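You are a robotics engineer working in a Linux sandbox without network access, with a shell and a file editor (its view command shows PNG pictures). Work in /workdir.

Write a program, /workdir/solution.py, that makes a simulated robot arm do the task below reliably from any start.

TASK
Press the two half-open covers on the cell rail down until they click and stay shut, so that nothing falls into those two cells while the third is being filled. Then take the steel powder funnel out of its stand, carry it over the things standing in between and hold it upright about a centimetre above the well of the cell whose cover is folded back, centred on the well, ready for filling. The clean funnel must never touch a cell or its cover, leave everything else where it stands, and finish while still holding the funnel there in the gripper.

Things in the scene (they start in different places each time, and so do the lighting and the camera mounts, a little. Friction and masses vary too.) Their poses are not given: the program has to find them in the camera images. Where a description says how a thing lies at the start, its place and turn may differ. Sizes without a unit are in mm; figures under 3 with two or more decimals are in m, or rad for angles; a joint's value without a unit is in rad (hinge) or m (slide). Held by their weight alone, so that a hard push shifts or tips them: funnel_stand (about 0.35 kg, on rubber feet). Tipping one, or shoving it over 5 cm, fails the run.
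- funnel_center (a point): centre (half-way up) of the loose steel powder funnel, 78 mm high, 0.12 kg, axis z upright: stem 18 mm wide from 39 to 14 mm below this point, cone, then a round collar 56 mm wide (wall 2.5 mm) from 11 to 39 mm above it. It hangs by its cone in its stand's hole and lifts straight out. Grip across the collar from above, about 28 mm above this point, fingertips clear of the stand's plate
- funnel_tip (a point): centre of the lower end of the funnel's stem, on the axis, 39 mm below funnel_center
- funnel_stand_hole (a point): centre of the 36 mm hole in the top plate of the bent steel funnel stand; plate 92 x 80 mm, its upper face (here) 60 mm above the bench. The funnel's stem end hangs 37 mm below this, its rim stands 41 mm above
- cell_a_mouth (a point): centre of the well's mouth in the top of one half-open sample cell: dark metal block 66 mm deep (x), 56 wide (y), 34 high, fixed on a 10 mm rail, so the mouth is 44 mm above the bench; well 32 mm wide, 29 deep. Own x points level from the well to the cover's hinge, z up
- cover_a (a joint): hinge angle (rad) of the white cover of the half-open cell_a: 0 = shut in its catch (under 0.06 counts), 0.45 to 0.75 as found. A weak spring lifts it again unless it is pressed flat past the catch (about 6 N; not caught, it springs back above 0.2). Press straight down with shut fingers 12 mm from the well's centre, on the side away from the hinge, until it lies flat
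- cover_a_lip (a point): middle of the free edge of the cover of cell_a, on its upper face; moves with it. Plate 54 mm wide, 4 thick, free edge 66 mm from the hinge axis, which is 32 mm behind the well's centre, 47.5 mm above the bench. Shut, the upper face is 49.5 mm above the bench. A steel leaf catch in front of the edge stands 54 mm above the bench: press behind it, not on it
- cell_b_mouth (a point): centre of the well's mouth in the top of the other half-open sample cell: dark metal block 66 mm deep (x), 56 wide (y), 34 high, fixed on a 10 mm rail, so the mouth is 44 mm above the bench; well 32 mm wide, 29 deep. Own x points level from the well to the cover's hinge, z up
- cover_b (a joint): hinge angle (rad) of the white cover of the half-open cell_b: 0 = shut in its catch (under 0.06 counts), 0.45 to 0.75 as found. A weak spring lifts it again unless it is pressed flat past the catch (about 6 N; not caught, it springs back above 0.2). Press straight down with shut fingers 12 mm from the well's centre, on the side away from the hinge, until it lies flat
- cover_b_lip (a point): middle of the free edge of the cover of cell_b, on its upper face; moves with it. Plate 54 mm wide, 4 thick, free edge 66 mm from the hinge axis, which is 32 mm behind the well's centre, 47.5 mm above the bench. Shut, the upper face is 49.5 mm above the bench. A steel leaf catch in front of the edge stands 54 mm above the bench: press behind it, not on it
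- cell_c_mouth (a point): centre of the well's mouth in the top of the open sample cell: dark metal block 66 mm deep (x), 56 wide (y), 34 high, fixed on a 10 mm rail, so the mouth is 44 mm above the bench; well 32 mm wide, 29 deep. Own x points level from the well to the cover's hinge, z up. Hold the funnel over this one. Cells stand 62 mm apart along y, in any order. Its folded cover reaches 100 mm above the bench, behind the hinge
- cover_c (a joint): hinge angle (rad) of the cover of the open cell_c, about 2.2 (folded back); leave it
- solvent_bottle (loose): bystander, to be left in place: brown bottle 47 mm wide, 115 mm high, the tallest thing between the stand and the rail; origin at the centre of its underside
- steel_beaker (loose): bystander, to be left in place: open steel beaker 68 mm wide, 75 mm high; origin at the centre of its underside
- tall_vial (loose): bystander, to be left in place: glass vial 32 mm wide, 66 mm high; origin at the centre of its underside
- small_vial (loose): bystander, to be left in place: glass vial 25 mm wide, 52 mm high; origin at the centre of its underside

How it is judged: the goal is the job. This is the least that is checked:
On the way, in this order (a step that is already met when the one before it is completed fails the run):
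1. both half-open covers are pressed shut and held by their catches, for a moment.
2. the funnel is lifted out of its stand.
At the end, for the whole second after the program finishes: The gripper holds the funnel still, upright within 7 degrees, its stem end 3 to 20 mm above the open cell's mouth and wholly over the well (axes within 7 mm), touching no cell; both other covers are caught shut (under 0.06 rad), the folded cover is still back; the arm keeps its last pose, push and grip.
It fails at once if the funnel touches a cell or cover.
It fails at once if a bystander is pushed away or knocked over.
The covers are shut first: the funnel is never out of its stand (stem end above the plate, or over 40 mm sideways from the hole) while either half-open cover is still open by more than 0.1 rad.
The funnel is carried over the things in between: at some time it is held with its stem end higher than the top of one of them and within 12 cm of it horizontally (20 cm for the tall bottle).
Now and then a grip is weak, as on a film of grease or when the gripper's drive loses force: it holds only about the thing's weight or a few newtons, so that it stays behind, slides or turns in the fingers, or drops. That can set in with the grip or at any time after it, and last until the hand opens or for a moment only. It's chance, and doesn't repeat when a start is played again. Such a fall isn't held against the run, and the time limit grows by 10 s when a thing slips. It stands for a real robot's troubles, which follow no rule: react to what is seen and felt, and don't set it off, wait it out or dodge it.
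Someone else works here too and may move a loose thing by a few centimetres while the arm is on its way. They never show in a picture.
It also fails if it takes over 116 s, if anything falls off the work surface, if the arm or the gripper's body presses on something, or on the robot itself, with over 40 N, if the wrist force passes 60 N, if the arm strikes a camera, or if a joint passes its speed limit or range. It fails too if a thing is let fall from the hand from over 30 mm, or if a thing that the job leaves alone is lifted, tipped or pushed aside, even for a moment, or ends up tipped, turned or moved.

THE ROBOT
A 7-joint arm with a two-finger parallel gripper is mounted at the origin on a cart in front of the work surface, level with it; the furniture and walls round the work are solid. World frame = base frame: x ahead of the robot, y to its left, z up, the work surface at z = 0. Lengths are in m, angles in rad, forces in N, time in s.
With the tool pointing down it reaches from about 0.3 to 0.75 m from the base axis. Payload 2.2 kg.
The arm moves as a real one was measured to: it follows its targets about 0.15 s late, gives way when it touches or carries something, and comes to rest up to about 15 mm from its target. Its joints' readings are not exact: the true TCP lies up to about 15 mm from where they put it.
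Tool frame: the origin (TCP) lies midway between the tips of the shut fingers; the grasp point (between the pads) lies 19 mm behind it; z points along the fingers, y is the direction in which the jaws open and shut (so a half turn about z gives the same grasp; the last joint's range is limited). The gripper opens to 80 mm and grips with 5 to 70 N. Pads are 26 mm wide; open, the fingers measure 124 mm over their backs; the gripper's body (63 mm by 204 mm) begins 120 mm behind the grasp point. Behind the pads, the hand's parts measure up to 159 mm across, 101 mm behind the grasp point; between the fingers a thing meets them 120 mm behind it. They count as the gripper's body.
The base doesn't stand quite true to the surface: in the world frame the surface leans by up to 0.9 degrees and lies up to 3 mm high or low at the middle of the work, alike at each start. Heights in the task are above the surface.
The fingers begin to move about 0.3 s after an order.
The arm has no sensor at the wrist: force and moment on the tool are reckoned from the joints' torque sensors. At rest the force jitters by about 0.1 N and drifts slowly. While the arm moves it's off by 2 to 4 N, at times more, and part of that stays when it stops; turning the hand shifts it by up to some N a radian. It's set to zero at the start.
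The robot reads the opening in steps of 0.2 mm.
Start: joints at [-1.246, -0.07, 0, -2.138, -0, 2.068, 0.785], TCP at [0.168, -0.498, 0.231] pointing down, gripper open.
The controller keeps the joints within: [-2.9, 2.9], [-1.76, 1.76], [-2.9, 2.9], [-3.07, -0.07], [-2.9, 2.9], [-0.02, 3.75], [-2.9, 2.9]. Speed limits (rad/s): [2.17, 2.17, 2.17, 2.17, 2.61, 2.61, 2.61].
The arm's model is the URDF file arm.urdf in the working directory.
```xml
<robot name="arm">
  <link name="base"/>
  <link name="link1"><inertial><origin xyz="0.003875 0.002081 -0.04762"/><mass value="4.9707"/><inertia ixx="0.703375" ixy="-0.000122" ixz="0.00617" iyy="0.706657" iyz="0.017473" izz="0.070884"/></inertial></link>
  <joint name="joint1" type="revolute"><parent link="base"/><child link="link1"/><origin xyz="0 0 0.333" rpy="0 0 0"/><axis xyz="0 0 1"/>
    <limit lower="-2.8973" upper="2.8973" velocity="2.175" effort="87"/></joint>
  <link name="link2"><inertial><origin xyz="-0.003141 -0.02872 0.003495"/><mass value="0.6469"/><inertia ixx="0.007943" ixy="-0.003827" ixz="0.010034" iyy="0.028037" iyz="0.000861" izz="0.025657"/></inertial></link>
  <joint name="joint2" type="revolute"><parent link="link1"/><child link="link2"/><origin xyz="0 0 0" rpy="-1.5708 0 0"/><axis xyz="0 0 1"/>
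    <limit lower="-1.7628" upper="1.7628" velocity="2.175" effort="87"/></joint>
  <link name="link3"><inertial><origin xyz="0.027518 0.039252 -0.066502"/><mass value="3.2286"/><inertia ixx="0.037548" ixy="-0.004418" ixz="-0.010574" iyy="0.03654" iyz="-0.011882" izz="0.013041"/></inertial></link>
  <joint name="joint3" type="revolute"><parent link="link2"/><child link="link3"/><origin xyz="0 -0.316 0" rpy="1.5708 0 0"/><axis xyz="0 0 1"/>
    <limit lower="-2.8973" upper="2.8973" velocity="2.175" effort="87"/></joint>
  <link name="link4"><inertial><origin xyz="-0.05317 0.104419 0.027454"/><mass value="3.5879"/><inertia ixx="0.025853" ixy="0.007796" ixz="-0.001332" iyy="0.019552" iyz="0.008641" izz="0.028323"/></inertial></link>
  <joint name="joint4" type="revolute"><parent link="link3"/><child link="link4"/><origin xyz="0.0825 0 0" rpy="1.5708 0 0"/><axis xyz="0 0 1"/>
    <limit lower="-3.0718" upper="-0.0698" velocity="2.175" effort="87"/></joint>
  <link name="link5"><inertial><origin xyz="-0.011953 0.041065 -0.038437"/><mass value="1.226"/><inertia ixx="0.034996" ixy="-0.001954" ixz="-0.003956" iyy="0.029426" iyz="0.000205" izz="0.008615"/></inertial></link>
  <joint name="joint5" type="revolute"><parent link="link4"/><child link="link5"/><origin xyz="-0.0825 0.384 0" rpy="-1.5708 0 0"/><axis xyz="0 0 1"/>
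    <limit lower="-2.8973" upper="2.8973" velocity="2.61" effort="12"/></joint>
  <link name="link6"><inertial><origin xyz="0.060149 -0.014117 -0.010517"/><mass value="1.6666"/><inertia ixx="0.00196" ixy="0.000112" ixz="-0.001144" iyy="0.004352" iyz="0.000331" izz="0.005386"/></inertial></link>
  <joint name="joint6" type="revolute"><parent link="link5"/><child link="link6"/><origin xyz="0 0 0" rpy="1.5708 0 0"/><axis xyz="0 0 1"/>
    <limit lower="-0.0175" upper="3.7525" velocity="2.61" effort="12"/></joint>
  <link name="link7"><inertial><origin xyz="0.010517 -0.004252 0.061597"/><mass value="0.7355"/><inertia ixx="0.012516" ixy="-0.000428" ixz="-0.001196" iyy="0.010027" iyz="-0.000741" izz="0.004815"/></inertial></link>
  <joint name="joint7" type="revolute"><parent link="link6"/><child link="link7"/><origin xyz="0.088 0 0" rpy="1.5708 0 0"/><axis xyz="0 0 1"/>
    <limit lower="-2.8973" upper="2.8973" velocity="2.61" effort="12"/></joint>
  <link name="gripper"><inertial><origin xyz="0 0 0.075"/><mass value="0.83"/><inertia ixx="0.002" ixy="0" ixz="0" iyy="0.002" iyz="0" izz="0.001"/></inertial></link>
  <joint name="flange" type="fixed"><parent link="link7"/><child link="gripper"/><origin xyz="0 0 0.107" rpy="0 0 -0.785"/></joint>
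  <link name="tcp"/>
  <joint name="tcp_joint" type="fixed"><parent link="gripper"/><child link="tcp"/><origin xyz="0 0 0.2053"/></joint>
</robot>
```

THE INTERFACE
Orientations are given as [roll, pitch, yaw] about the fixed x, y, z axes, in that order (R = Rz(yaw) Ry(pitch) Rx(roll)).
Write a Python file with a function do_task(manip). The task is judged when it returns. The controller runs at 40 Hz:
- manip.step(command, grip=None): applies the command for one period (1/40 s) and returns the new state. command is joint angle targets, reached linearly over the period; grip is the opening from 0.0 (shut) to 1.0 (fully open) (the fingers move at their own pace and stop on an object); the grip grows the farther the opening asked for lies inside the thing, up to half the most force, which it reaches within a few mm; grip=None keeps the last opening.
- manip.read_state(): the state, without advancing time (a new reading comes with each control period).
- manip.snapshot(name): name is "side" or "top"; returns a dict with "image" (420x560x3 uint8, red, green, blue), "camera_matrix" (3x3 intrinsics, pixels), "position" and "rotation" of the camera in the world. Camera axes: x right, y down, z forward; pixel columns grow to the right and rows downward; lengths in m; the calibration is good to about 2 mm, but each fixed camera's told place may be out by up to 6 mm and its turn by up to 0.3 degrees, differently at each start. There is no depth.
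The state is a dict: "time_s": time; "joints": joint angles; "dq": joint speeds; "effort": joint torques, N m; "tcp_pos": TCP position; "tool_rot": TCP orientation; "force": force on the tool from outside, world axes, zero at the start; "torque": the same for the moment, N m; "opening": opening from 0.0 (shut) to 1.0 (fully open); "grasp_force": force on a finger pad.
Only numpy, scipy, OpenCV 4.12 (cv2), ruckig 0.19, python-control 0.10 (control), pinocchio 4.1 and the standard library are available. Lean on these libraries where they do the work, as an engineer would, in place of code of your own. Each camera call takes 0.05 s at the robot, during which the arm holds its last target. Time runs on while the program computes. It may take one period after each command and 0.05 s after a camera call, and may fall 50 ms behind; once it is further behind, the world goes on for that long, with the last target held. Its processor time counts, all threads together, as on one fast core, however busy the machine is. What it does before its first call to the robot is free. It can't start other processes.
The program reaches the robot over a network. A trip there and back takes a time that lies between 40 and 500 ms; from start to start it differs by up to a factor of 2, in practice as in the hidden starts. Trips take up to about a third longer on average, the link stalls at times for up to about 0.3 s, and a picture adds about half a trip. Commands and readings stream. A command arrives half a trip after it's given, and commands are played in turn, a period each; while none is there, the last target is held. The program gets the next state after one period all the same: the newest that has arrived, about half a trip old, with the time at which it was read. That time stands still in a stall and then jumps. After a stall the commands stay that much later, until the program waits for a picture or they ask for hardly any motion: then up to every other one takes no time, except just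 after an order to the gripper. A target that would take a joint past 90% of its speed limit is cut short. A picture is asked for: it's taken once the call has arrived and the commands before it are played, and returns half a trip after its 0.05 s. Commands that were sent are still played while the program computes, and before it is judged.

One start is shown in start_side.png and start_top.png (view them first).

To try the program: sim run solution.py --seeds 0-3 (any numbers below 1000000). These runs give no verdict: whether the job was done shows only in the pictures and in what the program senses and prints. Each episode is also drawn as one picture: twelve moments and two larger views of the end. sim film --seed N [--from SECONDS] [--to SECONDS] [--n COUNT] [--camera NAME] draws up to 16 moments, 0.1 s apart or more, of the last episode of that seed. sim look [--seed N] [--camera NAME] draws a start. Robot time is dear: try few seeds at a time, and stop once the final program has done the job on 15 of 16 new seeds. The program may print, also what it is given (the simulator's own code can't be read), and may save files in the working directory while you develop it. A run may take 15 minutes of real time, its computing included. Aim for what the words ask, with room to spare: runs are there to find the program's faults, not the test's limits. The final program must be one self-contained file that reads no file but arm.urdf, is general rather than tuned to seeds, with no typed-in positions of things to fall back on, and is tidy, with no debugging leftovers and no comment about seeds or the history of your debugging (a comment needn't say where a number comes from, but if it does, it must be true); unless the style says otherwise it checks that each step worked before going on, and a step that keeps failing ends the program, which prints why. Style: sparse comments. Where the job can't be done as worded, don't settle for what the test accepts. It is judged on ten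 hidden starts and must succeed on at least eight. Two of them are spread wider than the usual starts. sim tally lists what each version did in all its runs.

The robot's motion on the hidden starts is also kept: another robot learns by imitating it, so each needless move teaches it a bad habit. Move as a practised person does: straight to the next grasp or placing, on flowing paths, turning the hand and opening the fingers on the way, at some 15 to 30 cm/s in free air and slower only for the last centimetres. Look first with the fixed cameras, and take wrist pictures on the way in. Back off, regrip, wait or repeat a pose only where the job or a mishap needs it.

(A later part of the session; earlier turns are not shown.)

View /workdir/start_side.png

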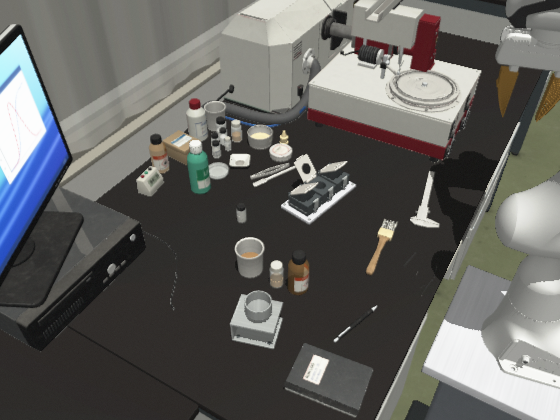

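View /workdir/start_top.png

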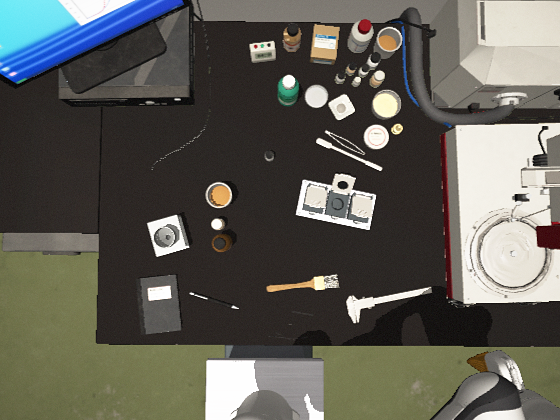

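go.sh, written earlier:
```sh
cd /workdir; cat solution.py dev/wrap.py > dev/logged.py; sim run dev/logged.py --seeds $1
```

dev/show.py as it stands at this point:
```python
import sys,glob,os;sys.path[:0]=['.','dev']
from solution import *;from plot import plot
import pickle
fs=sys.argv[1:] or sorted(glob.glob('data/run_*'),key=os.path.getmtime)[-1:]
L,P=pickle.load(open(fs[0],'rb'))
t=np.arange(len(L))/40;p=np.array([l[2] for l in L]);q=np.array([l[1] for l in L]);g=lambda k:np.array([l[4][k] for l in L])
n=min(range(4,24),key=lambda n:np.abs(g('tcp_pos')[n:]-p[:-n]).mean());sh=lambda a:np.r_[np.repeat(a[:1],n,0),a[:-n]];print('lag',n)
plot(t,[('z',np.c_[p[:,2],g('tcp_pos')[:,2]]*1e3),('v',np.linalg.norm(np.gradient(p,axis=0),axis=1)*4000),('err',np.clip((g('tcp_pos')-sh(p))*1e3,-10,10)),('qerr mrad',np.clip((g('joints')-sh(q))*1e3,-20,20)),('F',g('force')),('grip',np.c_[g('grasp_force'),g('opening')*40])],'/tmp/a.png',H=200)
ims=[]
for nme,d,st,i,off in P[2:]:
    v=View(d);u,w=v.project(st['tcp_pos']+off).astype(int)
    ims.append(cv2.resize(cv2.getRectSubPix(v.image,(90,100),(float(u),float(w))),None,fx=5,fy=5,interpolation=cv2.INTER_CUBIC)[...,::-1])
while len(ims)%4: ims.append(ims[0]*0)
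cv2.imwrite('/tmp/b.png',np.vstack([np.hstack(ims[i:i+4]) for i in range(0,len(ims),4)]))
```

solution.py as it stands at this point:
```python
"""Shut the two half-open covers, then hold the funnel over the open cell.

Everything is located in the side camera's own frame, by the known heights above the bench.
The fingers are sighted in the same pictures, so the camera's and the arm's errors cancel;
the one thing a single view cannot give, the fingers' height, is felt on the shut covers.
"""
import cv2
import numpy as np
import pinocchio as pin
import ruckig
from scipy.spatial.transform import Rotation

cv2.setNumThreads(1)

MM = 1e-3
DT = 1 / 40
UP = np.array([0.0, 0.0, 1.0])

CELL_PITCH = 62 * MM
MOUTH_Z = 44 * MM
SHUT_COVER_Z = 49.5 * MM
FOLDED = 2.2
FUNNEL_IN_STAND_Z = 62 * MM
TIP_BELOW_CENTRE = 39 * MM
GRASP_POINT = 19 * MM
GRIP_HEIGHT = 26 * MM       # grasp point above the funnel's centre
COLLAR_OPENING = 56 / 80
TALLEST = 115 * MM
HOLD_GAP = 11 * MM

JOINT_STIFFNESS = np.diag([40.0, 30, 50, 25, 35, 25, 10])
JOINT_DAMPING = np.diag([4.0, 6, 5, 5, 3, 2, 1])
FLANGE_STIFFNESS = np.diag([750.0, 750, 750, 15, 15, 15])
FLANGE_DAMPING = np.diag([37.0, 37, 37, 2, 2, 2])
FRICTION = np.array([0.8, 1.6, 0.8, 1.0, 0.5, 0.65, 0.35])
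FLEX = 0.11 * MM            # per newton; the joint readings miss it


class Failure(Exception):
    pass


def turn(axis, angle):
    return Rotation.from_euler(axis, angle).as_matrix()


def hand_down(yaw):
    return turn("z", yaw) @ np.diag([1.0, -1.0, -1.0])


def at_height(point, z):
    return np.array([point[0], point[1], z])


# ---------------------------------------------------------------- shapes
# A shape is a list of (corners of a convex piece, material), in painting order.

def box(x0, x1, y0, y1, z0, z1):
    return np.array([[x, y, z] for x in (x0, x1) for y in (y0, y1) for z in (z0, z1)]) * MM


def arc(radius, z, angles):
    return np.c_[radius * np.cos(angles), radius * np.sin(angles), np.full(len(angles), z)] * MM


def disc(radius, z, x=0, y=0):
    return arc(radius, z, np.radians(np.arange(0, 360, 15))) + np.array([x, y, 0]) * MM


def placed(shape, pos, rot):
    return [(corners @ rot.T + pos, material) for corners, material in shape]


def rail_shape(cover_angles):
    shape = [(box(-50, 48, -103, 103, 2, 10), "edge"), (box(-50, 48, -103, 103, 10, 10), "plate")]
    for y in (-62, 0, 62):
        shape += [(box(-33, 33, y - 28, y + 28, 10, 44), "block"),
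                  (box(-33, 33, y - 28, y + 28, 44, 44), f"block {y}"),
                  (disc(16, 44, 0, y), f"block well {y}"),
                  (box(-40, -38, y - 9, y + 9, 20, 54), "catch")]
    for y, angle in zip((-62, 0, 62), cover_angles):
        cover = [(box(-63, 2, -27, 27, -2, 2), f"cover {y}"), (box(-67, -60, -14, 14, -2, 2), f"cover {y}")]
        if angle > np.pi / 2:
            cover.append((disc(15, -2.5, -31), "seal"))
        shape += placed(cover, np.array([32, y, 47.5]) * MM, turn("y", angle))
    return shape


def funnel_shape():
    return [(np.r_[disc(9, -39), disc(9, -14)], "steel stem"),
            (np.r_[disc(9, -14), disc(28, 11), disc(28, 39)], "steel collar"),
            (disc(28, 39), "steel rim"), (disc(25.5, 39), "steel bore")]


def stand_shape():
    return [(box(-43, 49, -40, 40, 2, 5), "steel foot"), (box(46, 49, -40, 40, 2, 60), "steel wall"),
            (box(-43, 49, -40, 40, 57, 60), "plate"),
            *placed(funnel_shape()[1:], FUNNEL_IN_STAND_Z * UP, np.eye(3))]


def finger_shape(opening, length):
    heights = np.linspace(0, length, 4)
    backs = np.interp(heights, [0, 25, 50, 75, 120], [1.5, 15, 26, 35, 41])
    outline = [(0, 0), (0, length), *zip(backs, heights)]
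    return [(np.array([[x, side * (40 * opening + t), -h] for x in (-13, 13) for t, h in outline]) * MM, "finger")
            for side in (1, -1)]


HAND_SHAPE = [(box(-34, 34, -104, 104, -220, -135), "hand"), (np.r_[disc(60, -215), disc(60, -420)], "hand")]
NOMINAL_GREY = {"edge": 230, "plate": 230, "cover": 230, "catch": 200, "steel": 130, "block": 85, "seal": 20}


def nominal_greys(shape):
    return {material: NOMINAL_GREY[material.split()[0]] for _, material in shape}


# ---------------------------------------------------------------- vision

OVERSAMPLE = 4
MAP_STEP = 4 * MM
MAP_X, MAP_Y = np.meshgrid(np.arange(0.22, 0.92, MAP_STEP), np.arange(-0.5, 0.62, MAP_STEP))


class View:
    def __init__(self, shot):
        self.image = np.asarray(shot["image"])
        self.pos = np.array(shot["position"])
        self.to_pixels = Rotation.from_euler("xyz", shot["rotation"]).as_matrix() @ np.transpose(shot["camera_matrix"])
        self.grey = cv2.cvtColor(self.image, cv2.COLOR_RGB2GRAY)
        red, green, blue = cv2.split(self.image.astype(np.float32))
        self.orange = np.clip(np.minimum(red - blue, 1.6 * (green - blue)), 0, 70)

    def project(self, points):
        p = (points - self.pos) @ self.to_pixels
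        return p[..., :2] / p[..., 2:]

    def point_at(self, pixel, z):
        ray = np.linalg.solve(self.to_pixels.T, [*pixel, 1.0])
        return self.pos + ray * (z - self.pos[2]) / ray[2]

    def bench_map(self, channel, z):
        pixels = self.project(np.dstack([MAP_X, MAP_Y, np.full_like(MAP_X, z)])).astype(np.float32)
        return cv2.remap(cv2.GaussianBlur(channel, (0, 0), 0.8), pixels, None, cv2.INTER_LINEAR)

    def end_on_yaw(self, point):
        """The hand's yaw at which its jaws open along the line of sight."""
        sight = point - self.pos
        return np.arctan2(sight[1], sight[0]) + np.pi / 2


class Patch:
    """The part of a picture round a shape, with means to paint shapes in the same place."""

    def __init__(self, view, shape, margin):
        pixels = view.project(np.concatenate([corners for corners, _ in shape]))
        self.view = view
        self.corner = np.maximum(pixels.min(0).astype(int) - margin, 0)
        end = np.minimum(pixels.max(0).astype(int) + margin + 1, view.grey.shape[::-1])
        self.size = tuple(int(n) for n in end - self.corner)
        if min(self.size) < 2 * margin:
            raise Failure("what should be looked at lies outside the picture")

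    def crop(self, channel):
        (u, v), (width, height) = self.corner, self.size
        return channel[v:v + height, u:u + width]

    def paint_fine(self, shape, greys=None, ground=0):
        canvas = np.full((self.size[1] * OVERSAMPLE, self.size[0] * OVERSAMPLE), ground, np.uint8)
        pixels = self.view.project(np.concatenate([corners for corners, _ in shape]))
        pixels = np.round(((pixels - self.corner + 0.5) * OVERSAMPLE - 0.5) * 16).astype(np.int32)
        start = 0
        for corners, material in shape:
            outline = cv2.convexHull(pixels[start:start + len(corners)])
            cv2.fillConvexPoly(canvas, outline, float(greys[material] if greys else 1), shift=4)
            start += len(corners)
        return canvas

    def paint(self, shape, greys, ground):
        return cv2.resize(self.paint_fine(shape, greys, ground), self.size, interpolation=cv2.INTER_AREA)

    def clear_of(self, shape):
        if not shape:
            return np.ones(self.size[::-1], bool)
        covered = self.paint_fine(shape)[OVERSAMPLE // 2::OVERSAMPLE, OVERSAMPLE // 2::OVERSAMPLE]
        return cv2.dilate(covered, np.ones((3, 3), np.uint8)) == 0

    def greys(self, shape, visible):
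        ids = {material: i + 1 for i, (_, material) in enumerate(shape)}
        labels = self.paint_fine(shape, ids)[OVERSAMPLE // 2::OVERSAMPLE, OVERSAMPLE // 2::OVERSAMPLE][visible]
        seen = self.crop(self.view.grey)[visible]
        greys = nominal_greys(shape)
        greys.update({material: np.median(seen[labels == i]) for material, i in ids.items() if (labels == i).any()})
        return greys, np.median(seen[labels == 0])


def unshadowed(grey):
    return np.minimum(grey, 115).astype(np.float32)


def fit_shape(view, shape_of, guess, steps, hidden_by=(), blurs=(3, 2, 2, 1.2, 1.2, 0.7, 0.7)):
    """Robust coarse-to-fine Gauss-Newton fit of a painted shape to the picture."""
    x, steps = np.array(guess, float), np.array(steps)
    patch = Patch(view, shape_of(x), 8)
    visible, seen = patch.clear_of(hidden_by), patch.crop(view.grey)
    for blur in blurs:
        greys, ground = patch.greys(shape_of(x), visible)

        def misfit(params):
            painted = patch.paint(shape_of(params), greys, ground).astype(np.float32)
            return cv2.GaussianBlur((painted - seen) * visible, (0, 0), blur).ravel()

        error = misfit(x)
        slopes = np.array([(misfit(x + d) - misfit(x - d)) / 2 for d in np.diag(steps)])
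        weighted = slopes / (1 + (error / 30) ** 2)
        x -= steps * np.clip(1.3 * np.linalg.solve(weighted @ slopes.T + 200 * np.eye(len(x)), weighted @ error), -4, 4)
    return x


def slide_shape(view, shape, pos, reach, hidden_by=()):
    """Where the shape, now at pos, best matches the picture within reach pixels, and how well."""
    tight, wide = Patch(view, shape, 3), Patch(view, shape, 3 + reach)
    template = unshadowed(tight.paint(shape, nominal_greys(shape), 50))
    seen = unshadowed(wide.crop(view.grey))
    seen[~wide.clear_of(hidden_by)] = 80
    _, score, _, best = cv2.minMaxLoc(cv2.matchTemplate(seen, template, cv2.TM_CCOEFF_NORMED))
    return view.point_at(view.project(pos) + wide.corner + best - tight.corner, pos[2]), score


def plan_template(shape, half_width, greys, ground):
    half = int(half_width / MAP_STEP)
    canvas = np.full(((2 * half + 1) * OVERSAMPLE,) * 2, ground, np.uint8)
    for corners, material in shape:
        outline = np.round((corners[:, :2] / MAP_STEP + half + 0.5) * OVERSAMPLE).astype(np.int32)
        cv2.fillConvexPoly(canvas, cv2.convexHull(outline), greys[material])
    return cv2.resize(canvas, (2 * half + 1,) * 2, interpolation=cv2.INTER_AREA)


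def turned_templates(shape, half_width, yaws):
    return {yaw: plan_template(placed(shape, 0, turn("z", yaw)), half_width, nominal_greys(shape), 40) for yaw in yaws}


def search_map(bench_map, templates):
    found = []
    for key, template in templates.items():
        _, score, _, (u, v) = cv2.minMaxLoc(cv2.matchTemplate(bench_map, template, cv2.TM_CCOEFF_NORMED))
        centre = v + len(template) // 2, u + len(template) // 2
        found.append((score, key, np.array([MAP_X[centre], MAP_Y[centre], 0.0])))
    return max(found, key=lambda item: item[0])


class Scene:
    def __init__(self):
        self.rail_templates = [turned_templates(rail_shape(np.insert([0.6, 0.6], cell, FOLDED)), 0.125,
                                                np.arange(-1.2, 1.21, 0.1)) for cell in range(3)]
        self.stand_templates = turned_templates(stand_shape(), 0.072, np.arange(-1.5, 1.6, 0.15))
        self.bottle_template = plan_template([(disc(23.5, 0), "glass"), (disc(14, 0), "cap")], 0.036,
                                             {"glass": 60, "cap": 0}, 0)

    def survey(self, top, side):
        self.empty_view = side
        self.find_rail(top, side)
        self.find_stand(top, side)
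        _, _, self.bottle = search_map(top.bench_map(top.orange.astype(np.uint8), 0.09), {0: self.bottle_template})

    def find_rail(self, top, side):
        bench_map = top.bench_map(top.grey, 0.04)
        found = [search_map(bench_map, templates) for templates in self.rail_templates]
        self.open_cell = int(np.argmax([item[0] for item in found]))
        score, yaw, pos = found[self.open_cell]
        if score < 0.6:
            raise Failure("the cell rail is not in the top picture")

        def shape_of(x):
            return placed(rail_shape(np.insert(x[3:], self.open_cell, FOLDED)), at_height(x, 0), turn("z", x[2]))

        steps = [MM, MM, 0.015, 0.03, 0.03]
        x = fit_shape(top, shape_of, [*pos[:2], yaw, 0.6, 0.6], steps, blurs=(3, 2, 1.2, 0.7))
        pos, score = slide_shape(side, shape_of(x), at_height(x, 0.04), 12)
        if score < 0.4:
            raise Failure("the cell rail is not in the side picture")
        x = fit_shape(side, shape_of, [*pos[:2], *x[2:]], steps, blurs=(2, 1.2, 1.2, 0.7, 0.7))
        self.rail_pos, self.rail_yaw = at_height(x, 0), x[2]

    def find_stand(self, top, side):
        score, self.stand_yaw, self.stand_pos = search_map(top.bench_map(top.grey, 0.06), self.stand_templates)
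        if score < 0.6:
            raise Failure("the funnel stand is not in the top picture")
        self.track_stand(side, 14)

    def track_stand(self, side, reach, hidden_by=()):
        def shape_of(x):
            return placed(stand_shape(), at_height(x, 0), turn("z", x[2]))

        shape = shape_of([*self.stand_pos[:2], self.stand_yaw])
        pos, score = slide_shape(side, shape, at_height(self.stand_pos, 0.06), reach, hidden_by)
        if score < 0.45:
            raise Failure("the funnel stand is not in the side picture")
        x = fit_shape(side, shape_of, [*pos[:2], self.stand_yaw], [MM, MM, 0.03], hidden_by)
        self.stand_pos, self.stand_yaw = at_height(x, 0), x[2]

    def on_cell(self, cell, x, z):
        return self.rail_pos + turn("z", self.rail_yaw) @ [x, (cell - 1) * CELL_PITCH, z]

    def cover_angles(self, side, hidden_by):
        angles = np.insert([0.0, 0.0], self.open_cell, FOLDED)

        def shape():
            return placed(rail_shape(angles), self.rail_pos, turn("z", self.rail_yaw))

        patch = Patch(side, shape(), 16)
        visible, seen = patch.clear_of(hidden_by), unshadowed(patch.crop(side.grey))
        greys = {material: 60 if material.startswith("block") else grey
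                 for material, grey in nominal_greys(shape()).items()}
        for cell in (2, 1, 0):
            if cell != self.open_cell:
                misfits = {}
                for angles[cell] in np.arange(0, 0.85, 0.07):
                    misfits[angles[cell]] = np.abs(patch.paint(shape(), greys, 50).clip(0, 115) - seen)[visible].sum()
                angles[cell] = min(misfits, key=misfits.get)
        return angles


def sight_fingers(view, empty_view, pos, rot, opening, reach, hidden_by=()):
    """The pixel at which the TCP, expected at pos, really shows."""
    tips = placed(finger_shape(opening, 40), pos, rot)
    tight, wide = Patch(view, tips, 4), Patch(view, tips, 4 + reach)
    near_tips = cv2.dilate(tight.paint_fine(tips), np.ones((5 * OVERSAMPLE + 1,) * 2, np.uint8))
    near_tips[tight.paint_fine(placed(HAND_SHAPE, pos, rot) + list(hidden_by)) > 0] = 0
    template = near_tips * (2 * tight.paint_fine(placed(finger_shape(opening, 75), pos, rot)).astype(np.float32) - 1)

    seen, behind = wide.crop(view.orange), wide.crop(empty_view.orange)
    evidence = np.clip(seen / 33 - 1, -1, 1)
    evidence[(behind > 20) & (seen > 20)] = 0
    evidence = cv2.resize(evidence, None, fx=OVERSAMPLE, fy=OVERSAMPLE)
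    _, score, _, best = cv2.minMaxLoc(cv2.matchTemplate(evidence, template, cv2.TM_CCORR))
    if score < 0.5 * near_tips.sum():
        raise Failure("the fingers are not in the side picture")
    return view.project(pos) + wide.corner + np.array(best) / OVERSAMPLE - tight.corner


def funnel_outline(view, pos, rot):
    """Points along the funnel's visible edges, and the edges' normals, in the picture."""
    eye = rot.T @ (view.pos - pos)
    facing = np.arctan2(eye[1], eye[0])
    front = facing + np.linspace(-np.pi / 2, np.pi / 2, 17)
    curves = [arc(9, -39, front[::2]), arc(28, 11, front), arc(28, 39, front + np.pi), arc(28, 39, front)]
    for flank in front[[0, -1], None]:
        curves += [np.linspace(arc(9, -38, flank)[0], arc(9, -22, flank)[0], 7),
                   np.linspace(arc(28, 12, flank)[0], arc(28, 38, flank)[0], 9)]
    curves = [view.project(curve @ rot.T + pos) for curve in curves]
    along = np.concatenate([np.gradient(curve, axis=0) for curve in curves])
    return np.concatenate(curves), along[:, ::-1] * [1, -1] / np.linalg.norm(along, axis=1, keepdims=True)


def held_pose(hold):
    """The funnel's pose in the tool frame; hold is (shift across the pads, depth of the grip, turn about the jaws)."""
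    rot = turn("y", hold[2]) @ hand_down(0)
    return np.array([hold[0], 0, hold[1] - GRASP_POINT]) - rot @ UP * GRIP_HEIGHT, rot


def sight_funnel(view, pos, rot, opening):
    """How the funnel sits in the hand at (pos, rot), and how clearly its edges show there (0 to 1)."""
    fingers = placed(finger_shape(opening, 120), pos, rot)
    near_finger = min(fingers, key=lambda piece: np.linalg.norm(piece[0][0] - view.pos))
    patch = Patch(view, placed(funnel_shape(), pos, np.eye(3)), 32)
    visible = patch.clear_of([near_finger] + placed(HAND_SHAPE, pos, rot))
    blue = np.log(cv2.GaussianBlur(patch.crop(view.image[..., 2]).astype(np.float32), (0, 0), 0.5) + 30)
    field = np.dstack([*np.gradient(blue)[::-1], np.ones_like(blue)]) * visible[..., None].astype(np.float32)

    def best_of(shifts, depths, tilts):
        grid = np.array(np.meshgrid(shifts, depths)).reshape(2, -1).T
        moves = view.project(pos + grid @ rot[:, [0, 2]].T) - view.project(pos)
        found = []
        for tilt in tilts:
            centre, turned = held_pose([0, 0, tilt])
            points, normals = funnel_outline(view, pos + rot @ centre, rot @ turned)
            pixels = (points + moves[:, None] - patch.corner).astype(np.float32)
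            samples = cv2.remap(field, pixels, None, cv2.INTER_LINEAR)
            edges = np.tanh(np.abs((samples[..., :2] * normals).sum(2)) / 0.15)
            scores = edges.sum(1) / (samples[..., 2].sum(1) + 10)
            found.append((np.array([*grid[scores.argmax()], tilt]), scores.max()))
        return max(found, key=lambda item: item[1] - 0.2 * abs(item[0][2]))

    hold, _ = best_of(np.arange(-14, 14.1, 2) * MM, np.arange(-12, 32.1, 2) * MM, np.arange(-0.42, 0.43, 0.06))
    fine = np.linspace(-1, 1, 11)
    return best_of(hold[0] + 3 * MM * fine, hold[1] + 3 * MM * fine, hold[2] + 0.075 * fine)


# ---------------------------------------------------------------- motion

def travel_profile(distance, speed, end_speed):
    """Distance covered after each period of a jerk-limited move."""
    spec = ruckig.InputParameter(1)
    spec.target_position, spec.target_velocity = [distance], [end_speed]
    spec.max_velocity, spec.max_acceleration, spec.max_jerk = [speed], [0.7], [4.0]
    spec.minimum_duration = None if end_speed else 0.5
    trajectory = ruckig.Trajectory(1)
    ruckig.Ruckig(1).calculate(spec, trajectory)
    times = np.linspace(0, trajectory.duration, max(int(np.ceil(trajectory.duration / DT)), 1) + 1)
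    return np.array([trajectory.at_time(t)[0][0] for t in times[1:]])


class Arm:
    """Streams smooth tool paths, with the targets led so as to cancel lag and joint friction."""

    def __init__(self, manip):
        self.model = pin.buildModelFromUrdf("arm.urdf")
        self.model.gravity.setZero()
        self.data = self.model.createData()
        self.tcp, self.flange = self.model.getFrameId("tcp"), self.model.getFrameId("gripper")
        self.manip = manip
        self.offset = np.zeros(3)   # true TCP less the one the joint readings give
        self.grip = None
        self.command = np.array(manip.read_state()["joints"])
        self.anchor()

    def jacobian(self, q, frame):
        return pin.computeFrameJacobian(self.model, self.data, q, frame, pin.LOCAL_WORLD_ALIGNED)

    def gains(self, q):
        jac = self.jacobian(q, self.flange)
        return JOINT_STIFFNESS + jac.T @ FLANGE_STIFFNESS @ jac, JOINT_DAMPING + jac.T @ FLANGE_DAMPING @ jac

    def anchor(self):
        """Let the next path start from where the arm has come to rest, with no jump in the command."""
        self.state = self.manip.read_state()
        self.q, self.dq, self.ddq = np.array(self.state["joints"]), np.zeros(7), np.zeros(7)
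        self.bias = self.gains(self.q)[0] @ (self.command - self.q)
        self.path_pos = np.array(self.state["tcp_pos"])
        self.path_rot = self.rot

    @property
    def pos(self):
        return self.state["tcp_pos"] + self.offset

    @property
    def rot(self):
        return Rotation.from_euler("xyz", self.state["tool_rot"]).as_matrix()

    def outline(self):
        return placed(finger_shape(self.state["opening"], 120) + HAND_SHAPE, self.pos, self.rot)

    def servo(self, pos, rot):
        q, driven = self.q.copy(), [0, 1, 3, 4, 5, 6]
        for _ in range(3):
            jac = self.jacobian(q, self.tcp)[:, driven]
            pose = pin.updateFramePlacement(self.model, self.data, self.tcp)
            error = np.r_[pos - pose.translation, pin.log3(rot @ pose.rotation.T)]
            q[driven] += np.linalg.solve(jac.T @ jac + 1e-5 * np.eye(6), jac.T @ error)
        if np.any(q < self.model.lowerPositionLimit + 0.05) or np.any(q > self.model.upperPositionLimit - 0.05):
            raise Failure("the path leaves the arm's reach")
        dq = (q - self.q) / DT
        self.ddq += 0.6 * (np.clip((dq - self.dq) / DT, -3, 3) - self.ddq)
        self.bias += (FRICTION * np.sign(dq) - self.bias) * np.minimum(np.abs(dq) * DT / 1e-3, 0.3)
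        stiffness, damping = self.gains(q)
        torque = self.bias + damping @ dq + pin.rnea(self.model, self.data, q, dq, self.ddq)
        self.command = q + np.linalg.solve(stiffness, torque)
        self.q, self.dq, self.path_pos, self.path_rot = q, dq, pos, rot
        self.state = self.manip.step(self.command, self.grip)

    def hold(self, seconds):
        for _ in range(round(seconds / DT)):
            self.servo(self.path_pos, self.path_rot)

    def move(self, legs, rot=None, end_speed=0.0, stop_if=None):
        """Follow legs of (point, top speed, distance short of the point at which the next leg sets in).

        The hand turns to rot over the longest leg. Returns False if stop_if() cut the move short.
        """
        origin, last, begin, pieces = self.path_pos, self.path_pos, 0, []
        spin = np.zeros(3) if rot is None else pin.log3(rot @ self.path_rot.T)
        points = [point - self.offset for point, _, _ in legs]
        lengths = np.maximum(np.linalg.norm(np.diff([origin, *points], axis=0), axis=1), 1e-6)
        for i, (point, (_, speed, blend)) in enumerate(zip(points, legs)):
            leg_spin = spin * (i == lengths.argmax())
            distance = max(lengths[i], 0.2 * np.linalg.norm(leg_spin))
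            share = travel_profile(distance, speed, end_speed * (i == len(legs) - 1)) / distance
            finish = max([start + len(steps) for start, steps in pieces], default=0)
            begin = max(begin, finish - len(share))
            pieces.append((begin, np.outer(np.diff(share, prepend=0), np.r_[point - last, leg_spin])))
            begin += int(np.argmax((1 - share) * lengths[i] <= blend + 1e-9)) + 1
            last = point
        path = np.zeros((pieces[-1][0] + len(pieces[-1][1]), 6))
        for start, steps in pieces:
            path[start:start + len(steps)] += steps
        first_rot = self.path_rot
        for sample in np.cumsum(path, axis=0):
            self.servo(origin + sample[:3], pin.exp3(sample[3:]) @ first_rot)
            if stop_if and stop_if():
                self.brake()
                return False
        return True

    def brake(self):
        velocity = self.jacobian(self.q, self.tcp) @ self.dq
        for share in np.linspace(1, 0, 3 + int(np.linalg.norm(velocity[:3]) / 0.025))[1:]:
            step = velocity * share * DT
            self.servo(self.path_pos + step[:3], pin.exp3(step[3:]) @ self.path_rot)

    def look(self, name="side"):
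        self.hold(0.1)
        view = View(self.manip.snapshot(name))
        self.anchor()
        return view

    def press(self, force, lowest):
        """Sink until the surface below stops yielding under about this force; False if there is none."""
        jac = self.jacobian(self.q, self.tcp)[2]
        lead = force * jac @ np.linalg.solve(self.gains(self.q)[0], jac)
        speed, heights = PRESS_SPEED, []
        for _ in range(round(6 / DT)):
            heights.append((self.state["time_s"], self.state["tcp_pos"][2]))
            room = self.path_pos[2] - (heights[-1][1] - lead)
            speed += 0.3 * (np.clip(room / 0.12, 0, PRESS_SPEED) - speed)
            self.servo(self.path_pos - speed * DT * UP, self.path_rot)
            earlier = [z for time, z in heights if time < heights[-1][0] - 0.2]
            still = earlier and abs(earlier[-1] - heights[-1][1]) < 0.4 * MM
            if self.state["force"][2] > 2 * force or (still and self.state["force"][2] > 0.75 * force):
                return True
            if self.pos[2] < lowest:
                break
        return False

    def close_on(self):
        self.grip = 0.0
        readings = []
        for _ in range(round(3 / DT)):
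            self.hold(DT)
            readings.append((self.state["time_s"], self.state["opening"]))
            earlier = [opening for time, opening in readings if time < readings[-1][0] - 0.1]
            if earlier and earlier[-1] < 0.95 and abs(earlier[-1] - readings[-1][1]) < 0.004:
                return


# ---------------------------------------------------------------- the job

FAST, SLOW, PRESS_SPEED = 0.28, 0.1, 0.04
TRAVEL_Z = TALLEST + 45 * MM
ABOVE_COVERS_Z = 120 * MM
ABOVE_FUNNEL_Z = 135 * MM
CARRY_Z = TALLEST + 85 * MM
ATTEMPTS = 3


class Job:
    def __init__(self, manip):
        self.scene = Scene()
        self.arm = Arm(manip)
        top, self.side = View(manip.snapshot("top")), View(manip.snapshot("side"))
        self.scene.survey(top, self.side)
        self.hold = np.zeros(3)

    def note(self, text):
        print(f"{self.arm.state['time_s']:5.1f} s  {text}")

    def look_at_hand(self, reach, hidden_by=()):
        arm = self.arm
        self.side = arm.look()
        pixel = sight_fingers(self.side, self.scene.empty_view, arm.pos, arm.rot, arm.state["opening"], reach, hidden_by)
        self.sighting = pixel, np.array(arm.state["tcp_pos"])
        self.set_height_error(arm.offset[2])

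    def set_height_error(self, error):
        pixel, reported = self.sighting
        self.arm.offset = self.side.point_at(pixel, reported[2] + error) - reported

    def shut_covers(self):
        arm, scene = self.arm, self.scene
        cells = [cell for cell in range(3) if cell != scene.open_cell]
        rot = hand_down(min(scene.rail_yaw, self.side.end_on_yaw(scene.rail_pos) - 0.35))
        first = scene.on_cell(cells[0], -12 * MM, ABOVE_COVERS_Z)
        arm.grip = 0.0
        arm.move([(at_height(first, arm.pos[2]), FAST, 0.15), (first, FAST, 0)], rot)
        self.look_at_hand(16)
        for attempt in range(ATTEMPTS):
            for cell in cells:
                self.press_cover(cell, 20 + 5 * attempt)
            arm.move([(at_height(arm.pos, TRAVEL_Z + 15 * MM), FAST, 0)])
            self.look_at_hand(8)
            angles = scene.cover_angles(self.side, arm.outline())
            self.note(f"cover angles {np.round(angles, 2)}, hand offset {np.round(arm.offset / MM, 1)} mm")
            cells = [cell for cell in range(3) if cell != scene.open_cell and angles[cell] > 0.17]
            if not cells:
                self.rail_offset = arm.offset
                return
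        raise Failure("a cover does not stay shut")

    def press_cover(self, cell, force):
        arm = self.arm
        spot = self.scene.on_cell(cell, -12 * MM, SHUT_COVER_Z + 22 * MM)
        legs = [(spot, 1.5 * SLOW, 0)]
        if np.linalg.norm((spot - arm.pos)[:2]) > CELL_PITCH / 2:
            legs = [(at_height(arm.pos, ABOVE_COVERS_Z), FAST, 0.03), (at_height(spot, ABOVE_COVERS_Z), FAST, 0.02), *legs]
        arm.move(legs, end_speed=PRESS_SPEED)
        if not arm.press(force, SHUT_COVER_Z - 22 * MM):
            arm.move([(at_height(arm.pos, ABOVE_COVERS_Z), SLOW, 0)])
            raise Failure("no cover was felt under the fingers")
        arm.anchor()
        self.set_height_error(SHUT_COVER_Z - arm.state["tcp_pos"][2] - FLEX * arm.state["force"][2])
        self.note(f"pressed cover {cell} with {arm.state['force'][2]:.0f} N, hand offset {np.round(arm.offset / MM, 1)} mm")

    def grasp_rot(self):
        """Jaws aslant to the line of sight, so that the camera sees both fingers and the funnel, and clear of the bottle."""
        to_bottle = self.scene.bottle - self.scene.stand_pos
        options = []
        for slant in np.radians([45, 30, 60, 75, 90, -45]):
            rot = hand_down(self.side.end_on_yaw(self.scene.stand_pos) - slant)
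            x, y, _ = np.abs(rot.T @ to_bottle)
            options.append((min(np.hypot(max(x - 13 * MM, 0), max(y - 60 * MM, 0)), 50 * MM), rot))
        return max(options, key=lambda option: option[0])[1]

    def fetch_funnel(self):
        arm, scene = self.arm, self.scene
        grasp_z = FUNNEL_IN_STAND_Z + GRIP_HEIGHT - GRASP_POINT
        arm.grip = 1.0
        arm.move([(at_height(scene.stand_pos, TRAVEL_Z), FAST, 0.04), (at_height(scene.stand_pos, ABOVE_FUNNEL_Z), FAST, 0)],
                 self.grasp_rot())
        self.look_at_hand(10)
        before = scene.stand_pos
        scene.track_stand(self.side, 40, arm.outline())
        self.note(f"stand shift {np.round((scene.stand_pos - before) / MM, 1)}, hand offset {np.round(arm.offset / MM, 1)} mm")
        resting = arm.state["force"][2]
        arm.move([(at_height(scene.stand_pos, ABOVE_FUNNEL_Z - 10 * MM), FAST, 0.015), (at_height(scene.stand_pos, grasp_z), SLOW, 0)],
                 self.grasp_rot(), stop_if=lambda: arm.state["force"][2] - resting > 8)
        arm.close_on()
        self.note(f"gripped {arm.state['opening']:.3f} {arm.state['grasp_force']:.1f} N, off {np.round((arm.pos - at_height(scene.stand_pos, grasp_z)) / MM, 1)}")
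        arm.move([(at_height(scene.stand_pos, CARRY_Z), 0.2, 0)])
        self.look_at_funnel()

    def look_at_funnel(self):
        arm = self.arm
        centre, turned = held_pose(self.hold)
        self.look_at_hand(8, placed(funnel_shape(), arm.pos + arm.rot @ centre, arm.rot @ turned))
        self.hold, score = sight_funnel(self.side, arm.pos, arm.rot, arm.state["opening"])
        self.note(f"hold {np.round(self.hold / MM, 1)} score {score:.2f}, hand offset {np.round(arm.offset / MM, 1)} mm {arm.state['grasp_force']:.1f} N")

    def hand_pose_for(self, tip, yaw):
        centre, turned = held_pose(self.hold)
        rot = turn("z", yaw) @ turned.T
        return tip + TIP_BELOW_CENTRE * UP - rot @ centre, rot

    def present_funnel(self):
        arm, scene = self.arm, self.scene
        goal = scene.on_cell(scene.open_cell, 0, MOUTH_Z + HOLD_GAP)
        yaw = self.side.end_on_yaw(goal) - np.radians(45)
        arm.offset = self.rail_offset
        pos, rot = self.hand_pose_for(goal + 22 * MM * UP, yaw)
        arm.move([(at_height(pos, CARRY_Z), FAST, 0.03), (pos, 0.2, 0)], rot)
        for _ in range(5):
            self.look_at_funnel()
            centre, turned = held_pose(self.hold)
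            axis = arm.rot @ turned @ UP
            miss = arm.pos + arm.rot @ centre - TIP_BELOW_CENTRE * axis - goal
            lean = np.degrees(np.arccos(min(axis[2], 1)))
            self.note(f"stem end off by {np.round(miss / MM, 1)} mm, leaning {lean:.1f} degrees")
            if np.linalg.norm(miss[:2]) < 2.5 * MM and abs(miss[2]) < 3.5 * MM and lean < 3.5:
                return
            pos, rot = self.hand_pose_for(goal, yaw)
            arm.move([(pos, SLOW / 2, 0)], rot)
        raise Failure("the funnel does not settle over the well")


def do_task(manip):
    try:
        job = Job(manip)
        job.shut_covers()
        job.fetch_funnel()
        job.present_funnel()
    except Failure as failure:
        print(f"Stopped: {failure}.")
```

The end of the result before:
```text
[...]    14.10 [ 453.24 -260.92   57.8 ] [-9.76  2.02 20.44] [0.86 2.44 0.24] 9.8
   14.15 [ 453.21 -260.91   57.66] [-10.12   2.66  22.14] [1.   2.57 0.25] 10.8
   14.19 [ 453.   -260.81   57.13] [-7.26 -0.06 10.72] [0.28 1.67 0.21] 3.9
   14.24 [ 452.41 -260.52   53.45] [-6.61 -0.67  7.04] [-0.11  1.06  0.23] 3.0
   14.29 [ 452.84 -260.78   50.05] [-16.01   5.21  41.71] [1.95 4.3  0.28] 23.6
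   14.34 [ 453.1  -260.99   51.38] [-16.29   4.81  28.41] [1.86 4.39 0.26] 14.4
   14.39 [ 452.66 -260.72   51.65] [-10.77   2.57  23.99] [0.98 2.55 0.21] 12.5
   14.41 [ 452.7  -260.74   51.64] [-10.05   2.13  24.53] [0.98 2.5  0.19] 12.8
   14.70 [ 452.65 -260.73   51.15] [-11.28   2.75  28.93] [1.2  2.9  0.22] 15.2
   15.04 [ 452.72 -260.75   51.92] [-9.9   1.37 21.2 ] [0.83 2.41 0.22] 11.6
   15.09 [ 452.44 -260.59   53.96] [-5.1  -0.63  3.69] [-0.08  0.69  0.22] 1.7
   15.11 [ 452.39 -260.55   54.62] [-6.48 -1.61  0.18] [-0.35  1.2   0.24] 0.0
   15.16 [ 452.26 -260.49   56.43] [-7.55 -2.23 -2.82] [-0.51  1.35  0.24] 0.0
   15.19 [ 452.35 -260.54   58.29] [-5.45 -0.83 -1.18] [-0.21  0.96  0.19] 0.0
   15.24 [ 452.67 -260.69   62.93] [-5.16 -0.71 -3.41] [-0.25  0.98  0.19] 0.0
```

```bash
cd /workdir; python3 - <<'E'
s=open('solution.py').read()
def rep(a,b):
    global s
    assert s.count(a)==1,a
    s=s.replace(a,b)
def between(a,b,new):
    global s
    i=s.index(a);j=s.index(b,i);s=s[:i]+new+s[j:]
rep("FRICTION = np.array([0.8, 1.6, 0.8, 1.0, 0.5, 0.65, 0.35])","FRICTION = np.array([0.8, 1.2, 0.8, 0.7, 0.6, 0.75, 0.37])\nHAND_LOAD, FUNNEL_LOAD = 1.9, 1.2   # weights the controller does not make up for")
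rep("        self.grip = None\n","        self.grip = None\n        self.load = HAND_LOAD\n")
rep("self.bias = self.gains(self.q)[0] @ (self.command - self.q)","self.bias = self.gains(self.q)[0] @ (self.command - self.q) - self.load * self.jacobian(self.q, self.tcp)[2]")
rep("torque = self.bias + damping @ dq + pin.rnea(self.model, self.data, q, dq, self.ddq)","torque = (self.bias + damping @ dq + pin.rnea(self.model, self.data, q, dq, self.ddq)\n                  + self.load * self.jacobian(q, self.tcp)[2])")
between("    def press(self","    def close_on",'''    def press(self, most_force, lowest):
        """Sink until a catch gives way or the force is reached; returns the height of what was felt last, or None."""
        jac = self.jacobian(self.q, self.tcp)[2]
        lead = most_force * jac @ np.linalg.solve(self.gains(self.q)[0], jac)
        speed, felt, deadline = PRESS_SPEED, [], np.inf
        for _ in range(round(8 / DT)):
            time, height, force = self.state["time_s"], self.state["tcp_pos"][2], self.state["force"][2]
            if force > 6:
                felt.append(height + FLEX * force)
            clicked = len(felt) > 3 and felt[-1] < np.median(felt[:3]) - 3 * MM
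            if clicked or force > 0.9 * most_force:
                deadline = min(deadline, time + (0.1 if clicked else 0.6))
            if time >= deadline:
                return np.median(felt[-3:])
            if height + self.offset[2] < lowest:
                break
            wanted = min((self.path_pos[2] - height + lead) / 0.12, PRESS_SPEED / 2 if felt else PRESS_SPEED)
            speed += 0.3 * ((0 if clicked else max(wanted, 0)) - speed)
            self.servo(self.path_pos - speed * DT * UP, self.path_rot)
        return None

''')
between("        for attempt in range(ATTEMPTS):\n            for cell in cells","    def grasp_rot",'''        heights = {}
        for attempt in range(ATTEMPTS):
            for cell in cells:
                heights[cell] = self.press_cover(cell, 32 + 3 * attempt)
                flat = [height for height in heights.values() if height < min(heights.values()) + 3 * MM]
                self.set_height_error(SHUT_COVER_Z - np.mean(flat))
                self.note(f"pressed cover {cell} at {heights[cell]/MM:.1f}, hand offset {np.round(arm.offset / MM, 1)} mm")
            arm.move([(at_height(arm.pos, TRAVEL_Z + 15 * MM), FAST, 0)])
            self.look_at_hand(8)
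            angles = scene.cover_angles(self.side, arm.outline())
            self.note(f"cover angles {np.round(angles, 2)}, hand offset {np.round(arm.offset / MM, 1)} mm")
            cells = [cell for cell in range(3) if cell != scene.open_cell and angles[cell] > 0.17]
            if not cells:
                self.rail_offset = arm.offset
                return
        raise Failure("a cover does not stay shut")

    def press_cover(self, cell, force):
        arm = self.arm
        spot = self.scene.on_cell(cell, -12 * MM, SHUT_COVER_Z + 22 * MM)
        legs = [(spot, 1.5 * SLOW, 0)]
        if np.linalg.norm((spot - arm.pos)[:2]) > CELL_PITCH / 2:
            legs = [(at_height(arm.pos, ABOVE_COVERS_Z), FAST, 0.04), (at_height(spot, ABOVE_COVERS_Z), FAST, 0.025), *legs]
        arm.move(legs, end_speed=PRESS_SPEED)
        height = arm.press(force, SHUT_COVER_Z - 22 * MM)
        arm.anchor()
        if height is None:
            arm.move([(at_height(arm.pos, ABOVE_COVERS_Z), SLOW, 0)])
            raise Failure("no cover was felt under the fingers")
        return height

''')
rep("        arm.close_on()\n","        arm.close_on()\n        arm.load = HAND_LOAD + FUNNEL_LOAD\n")
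open('solution.py','w').write(s)
t=s.replace("rot = hand_down(min(scene.rail_yaw, self.side.end_on_yaw(scene.rail_pos) - 0.35))","rot = hand_down(scene.rail_yaw-np.pi/2)").replace("        job.fetch_funnel()\n        job.present_funnel()\n","")
open('dev/try.py','w').write(t+open('dev/wrap.py').read())
E
cat > dev/pr.py <<'E'
import sys,glob,os,pickle,numpy as np
for f in sorted(glob.glob('data/run_*'),key=os.path.getmtime)[-int(sys.argv[1]):]:
    L,P=pickle.load(open(f,'rb'));S=[l[4] for l in L];F=np.array([s['force'][2] for s in S]);z=np.array([s['tcp_pos'][2] for s in S])*1e3;h=z+.11*F
    k=np.where(F>6)[0];out=[]
    for g in np.split(k,np.where(np.diff(k)>20)[0]+1):
        if not len(g):continue
        up=g[h[g]>h[g[0]]-2];lo=g[h[g]<h[g[0]]-3.5]
        out.append('stall %.0f N peak %.0f drop %.1f dur %.1f'%(F[up].max(),F[g].max(),h[g[0]]-np.median(h[lo]) if len(lo) else 0,len(g)/40))
    print(f,out,'rest z err',[round((st['tcp_pos']-L[i-1][2])[2]*1e3,1) for n,d,st,i,off in P[2:]])
E
sim run dev/try.py --seeds 0-1; python3 dev/pr.py 2;  bash dev/go.sh 2-5; python3 dev/pr.py 4
```

```text
seed 0: ran (13.02 s, 0.17 s of it while the program computed)
  peaks (forces smoothed over 0.04 s; joint_speed as a share of its limit): {'wrist_N': 46.49, 'joint_speed': 0.41}
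  printed:
      6.4 s  pressed cover 0 at 54.8, hand offset [-7.9 18.7 -5.3] mm
     10.0 s  pressed cover 2 at 54.4, hand offset [-8.  19.  -5.1] mm
     11.6 s  cover angles [0.  2.2 0. ], hand offset [-9.4 19.3 -5.1] mm
    /workdir/data/run_1909_14530.pkl
seed 1: ran (12.09 s, 0.15 s of it while the program computed)
  peaks (forces smoothed over 0.04 s; joint_speed as a share of its limit): {'wrist_N': 42.83, 'joint_speed': 0.31}
  printed:
      5.8 s  pressed cover 0 at 54.8, hand offset [-4.9  2.6 -5.3] mm
      9.2 s  pressed cover 1 at 54.9, hand offset [-4.9  2.5 -5.4] mm
     10.7 s  cover angles [0.  0.  2.2], hand offset [-5.2  3.4 -5.4] mm
    /workdir/data/run_1881_14528.pkl
seed 0 drawn, picture: /workdir/pics/film_17_0.png
seed 1 drawn, picture: /workdir/pics/film_17_1.png
2 run
data/run_1881_14528.pkl ['stall 29 N peak 44 drop 5.0 dur 1.4', 'stall 33 N peak 51 drop 5.5 dur 1.5'] rest z err [np.float64(-0.4), np.float64(-0.3)]
data/run_1909_14530.pkl ['stall 33 N peak 54 drop 4.7 dur 1.8', 'stall 26 N peak 43 drop 5.6 dur 1.4'] rest z err [np.float64(-0.4), np.float64(-0.3)]
seed 2: ran (23.46 s, 0.19 s of it while the program computed)
  peaks (forces smoothed over 0.04 s; joint_speed as a share of its limit): {'wrist_N': 44.39, 'joint_speed': 0.28}
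  printed:
      6.7 s  pressed cover 0 at 53.4, hand offset [ 1.3 19.8 -3.9] mm
     10.0 s  pressed cover 1 at 53.3, hand offset [ 1.3 19.8 -3.8] mm
     11.6 s  cover angles [0.  0.  2.2], hand offset [-0.2 20.2 -3.8] mm
     14.2 s  stand shift [ 0.3 -0.   0. ], hand offset [-3.5 12.6 -3.8] mm
     16.2 s  gripped 0.666 35.0 N, off [0.1 0.9 0.7]
     17.9 s  hold [-1.2  4.8  0. ] score 0.66, hand offset [-3.   9.9 -3.8] mm 35.0 N
     20.8 s  hold [-2.6  1.2 15. ] score 0.62, hand offset [-0.5 17.9 -3.8] mm 35.0 N
     20.8 s  stem end off by [-0.7 -3.4 25.3] mm, leaning 0.9 degrees
     22.0 s  hold [-1.4  2.   0. ] score 0.66, hand offset [-1.5 18.5 -3.8] mm 35.0 N
     22.0 s  stem end off by [-1.1 -1.1 -0.2] mm, leaning 0.9 degrees
    /workdir/data/run_0549_14585.pkl
seed 3: ran (23.34 s, 0.26 s of it while the program computed)
  peaks (forces smoothed over 0.04 s; joint_speed as a share of its limit): {'wrist_N': 42.94, 'joint_speed': 0.3}
  printed:
      6.4 s  pressed cover 0 at 54.2, hand offset [-0.7 -1.3 -4.7] mm
      9.8 s  pressed cover 2 at 54.1, hand offset [-0.8 -1.2 -4.6] mm
     11.4 s  cover angles [0.  2.2 0. ], hand offset [-2.1  0.2 -4.6] mm
     13.9 s  stand shift [1.  0.3 0. ], hand offset [-4.7 -0.6 -4.6] mm
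     15.9 s  gripped 0.664 35.0 N, off [-0.   1.1  0.1]
     17.5 s  hold [  0.6   6.  -30. ] score 0.52, hand offset [-5.2 -1.8 -4.6] mm 15.9 N
     20.4 s  hold [-1.4  0.6  0. ] score 0.52, hand offset [-2.7 -0.2 -4.6] mm 15.9 N
     20.4 s  stem end off by [-0.4 -1.  26.6] mm, leaning 1.7 degrees
     21.8 s  hold [ -0.6   0.8 -15. ] score 0.58, hand offset [-3.7  0.4 -4.6] mm 15.9 N
     21.8 s  stem end off by [-1.3 -0.6 -0.2] mm, leaning 0.9 degrees
    /workdir/data/run_2067_14590.pkl
seed 4: ran (19.67 s, 0.13 s of it while the program computed)
  peaks (forces smoothed over 0.04 s; joint_speed as a share of its limit): {'wrist_N': 39.58, 'joint_speed': 0.26}
  printed:
      6.5 s  pressed cover 0 at 54.1, hand offset [-4.3 11.4 -4.6] mm
      9.7 s  pressed cover 1 at 54.0, hand offset [-4.4 11.4 -4.6] mm
     11.4 s  cover angles [0.  0.  2.2], hand offset [-4.8 12.4 -4.6] mm
     14.6 s  stand shift [ 1.6 -0.3  0. ], hand offset [-9.7  3.1 -4.6] mm
     16.5 s  gripped 0.666 35.0 N, off [-0.3  0.3  0.4]
    Stopped: the fingers are not in the side picture.
    /workdir/data/run_2095_14583.pkl
seed 5: ran (19.83 s, 0.17 s of it while the program computed)
  peaks (forces smoothed over 0.04 s; joint_speed as a share of its limit): {'wrist_N': 43.99, 'joint_speed': 0.51}
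  printed:
      7.0 s  pressed cover 0 at 55.2, hand offset [-4.2  1.7 -5.7] mm
     10.5 s  pressed cover 2 at 55.2, hand offset [-4.2  1.6 -5.7] mm
     12.3 s  cover angles [0.  2.2 0. ], hand offset [-6.   1.6 -5.7] mm
     14.4 s  stand shift [ 0.5 -1.   0. ], hand offset [-7.9  4.7 -5.7] mm
     16.6 s  gripped 0.661 35.0 N, off [-0.8  0.8  1.3]
    Stopped: the fingers are not in the side picture.
    /workdir/data/run_9580_14581.pkl
seed 2 drawn, picture: /workdir/pics/film_21_2.png
seed 3 drawn, picture: /workdir/pics/film_21_3.png
seed 4 drawn, picture: /workdir/pics/film_21_4.png
seed 5 drawn, picture: /workdir/pics/film_21_5.png
4 run
data/run_9580_14581.pkl ['stall 32 N peak 51 drop 5.1 dur 1.4', 'stall 17 N peak 36 drop 5.8 dur 1.2'] rest z err [np.float64(-0.2), np.float64(-0.0), np.float64(0.1), np.float64(0.1)]
data/run_2095_14583.pkl ['stall 28 N peak 49 drop 5.1 dur 1.6', 'stall 20 N peak 34 drop 6.1 dur 1.1'] rest z err [np.float64(0.1), np.float64(-0.2), np.float64(-0.3), np.float64(0.1)]
data/run_0549_14585.pkl ['stall 32 N peak 54 drop 5.2 dur 1.9', 'stall 23 N peak 34 drop 5.9 dur 1.4'] rest z err [np.float64(0.2), np.float64(-0.3), np.float64(-0.8), np.float64(1.3), np.float64(-0.3), np.float64(0.7)]
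data/run_2067_14590.pkl ['stall 28 N peak 49 drop 5.1 dur 1.7', 'stall 18 N peak 30 drop 5.9 dur 1.1'] rest z err [np.float64(0.2), np.float64(-0.0), np.float64(-0.4), np.float64(-0.3), np.float64(-0.7), np.float64(0.0)]
```

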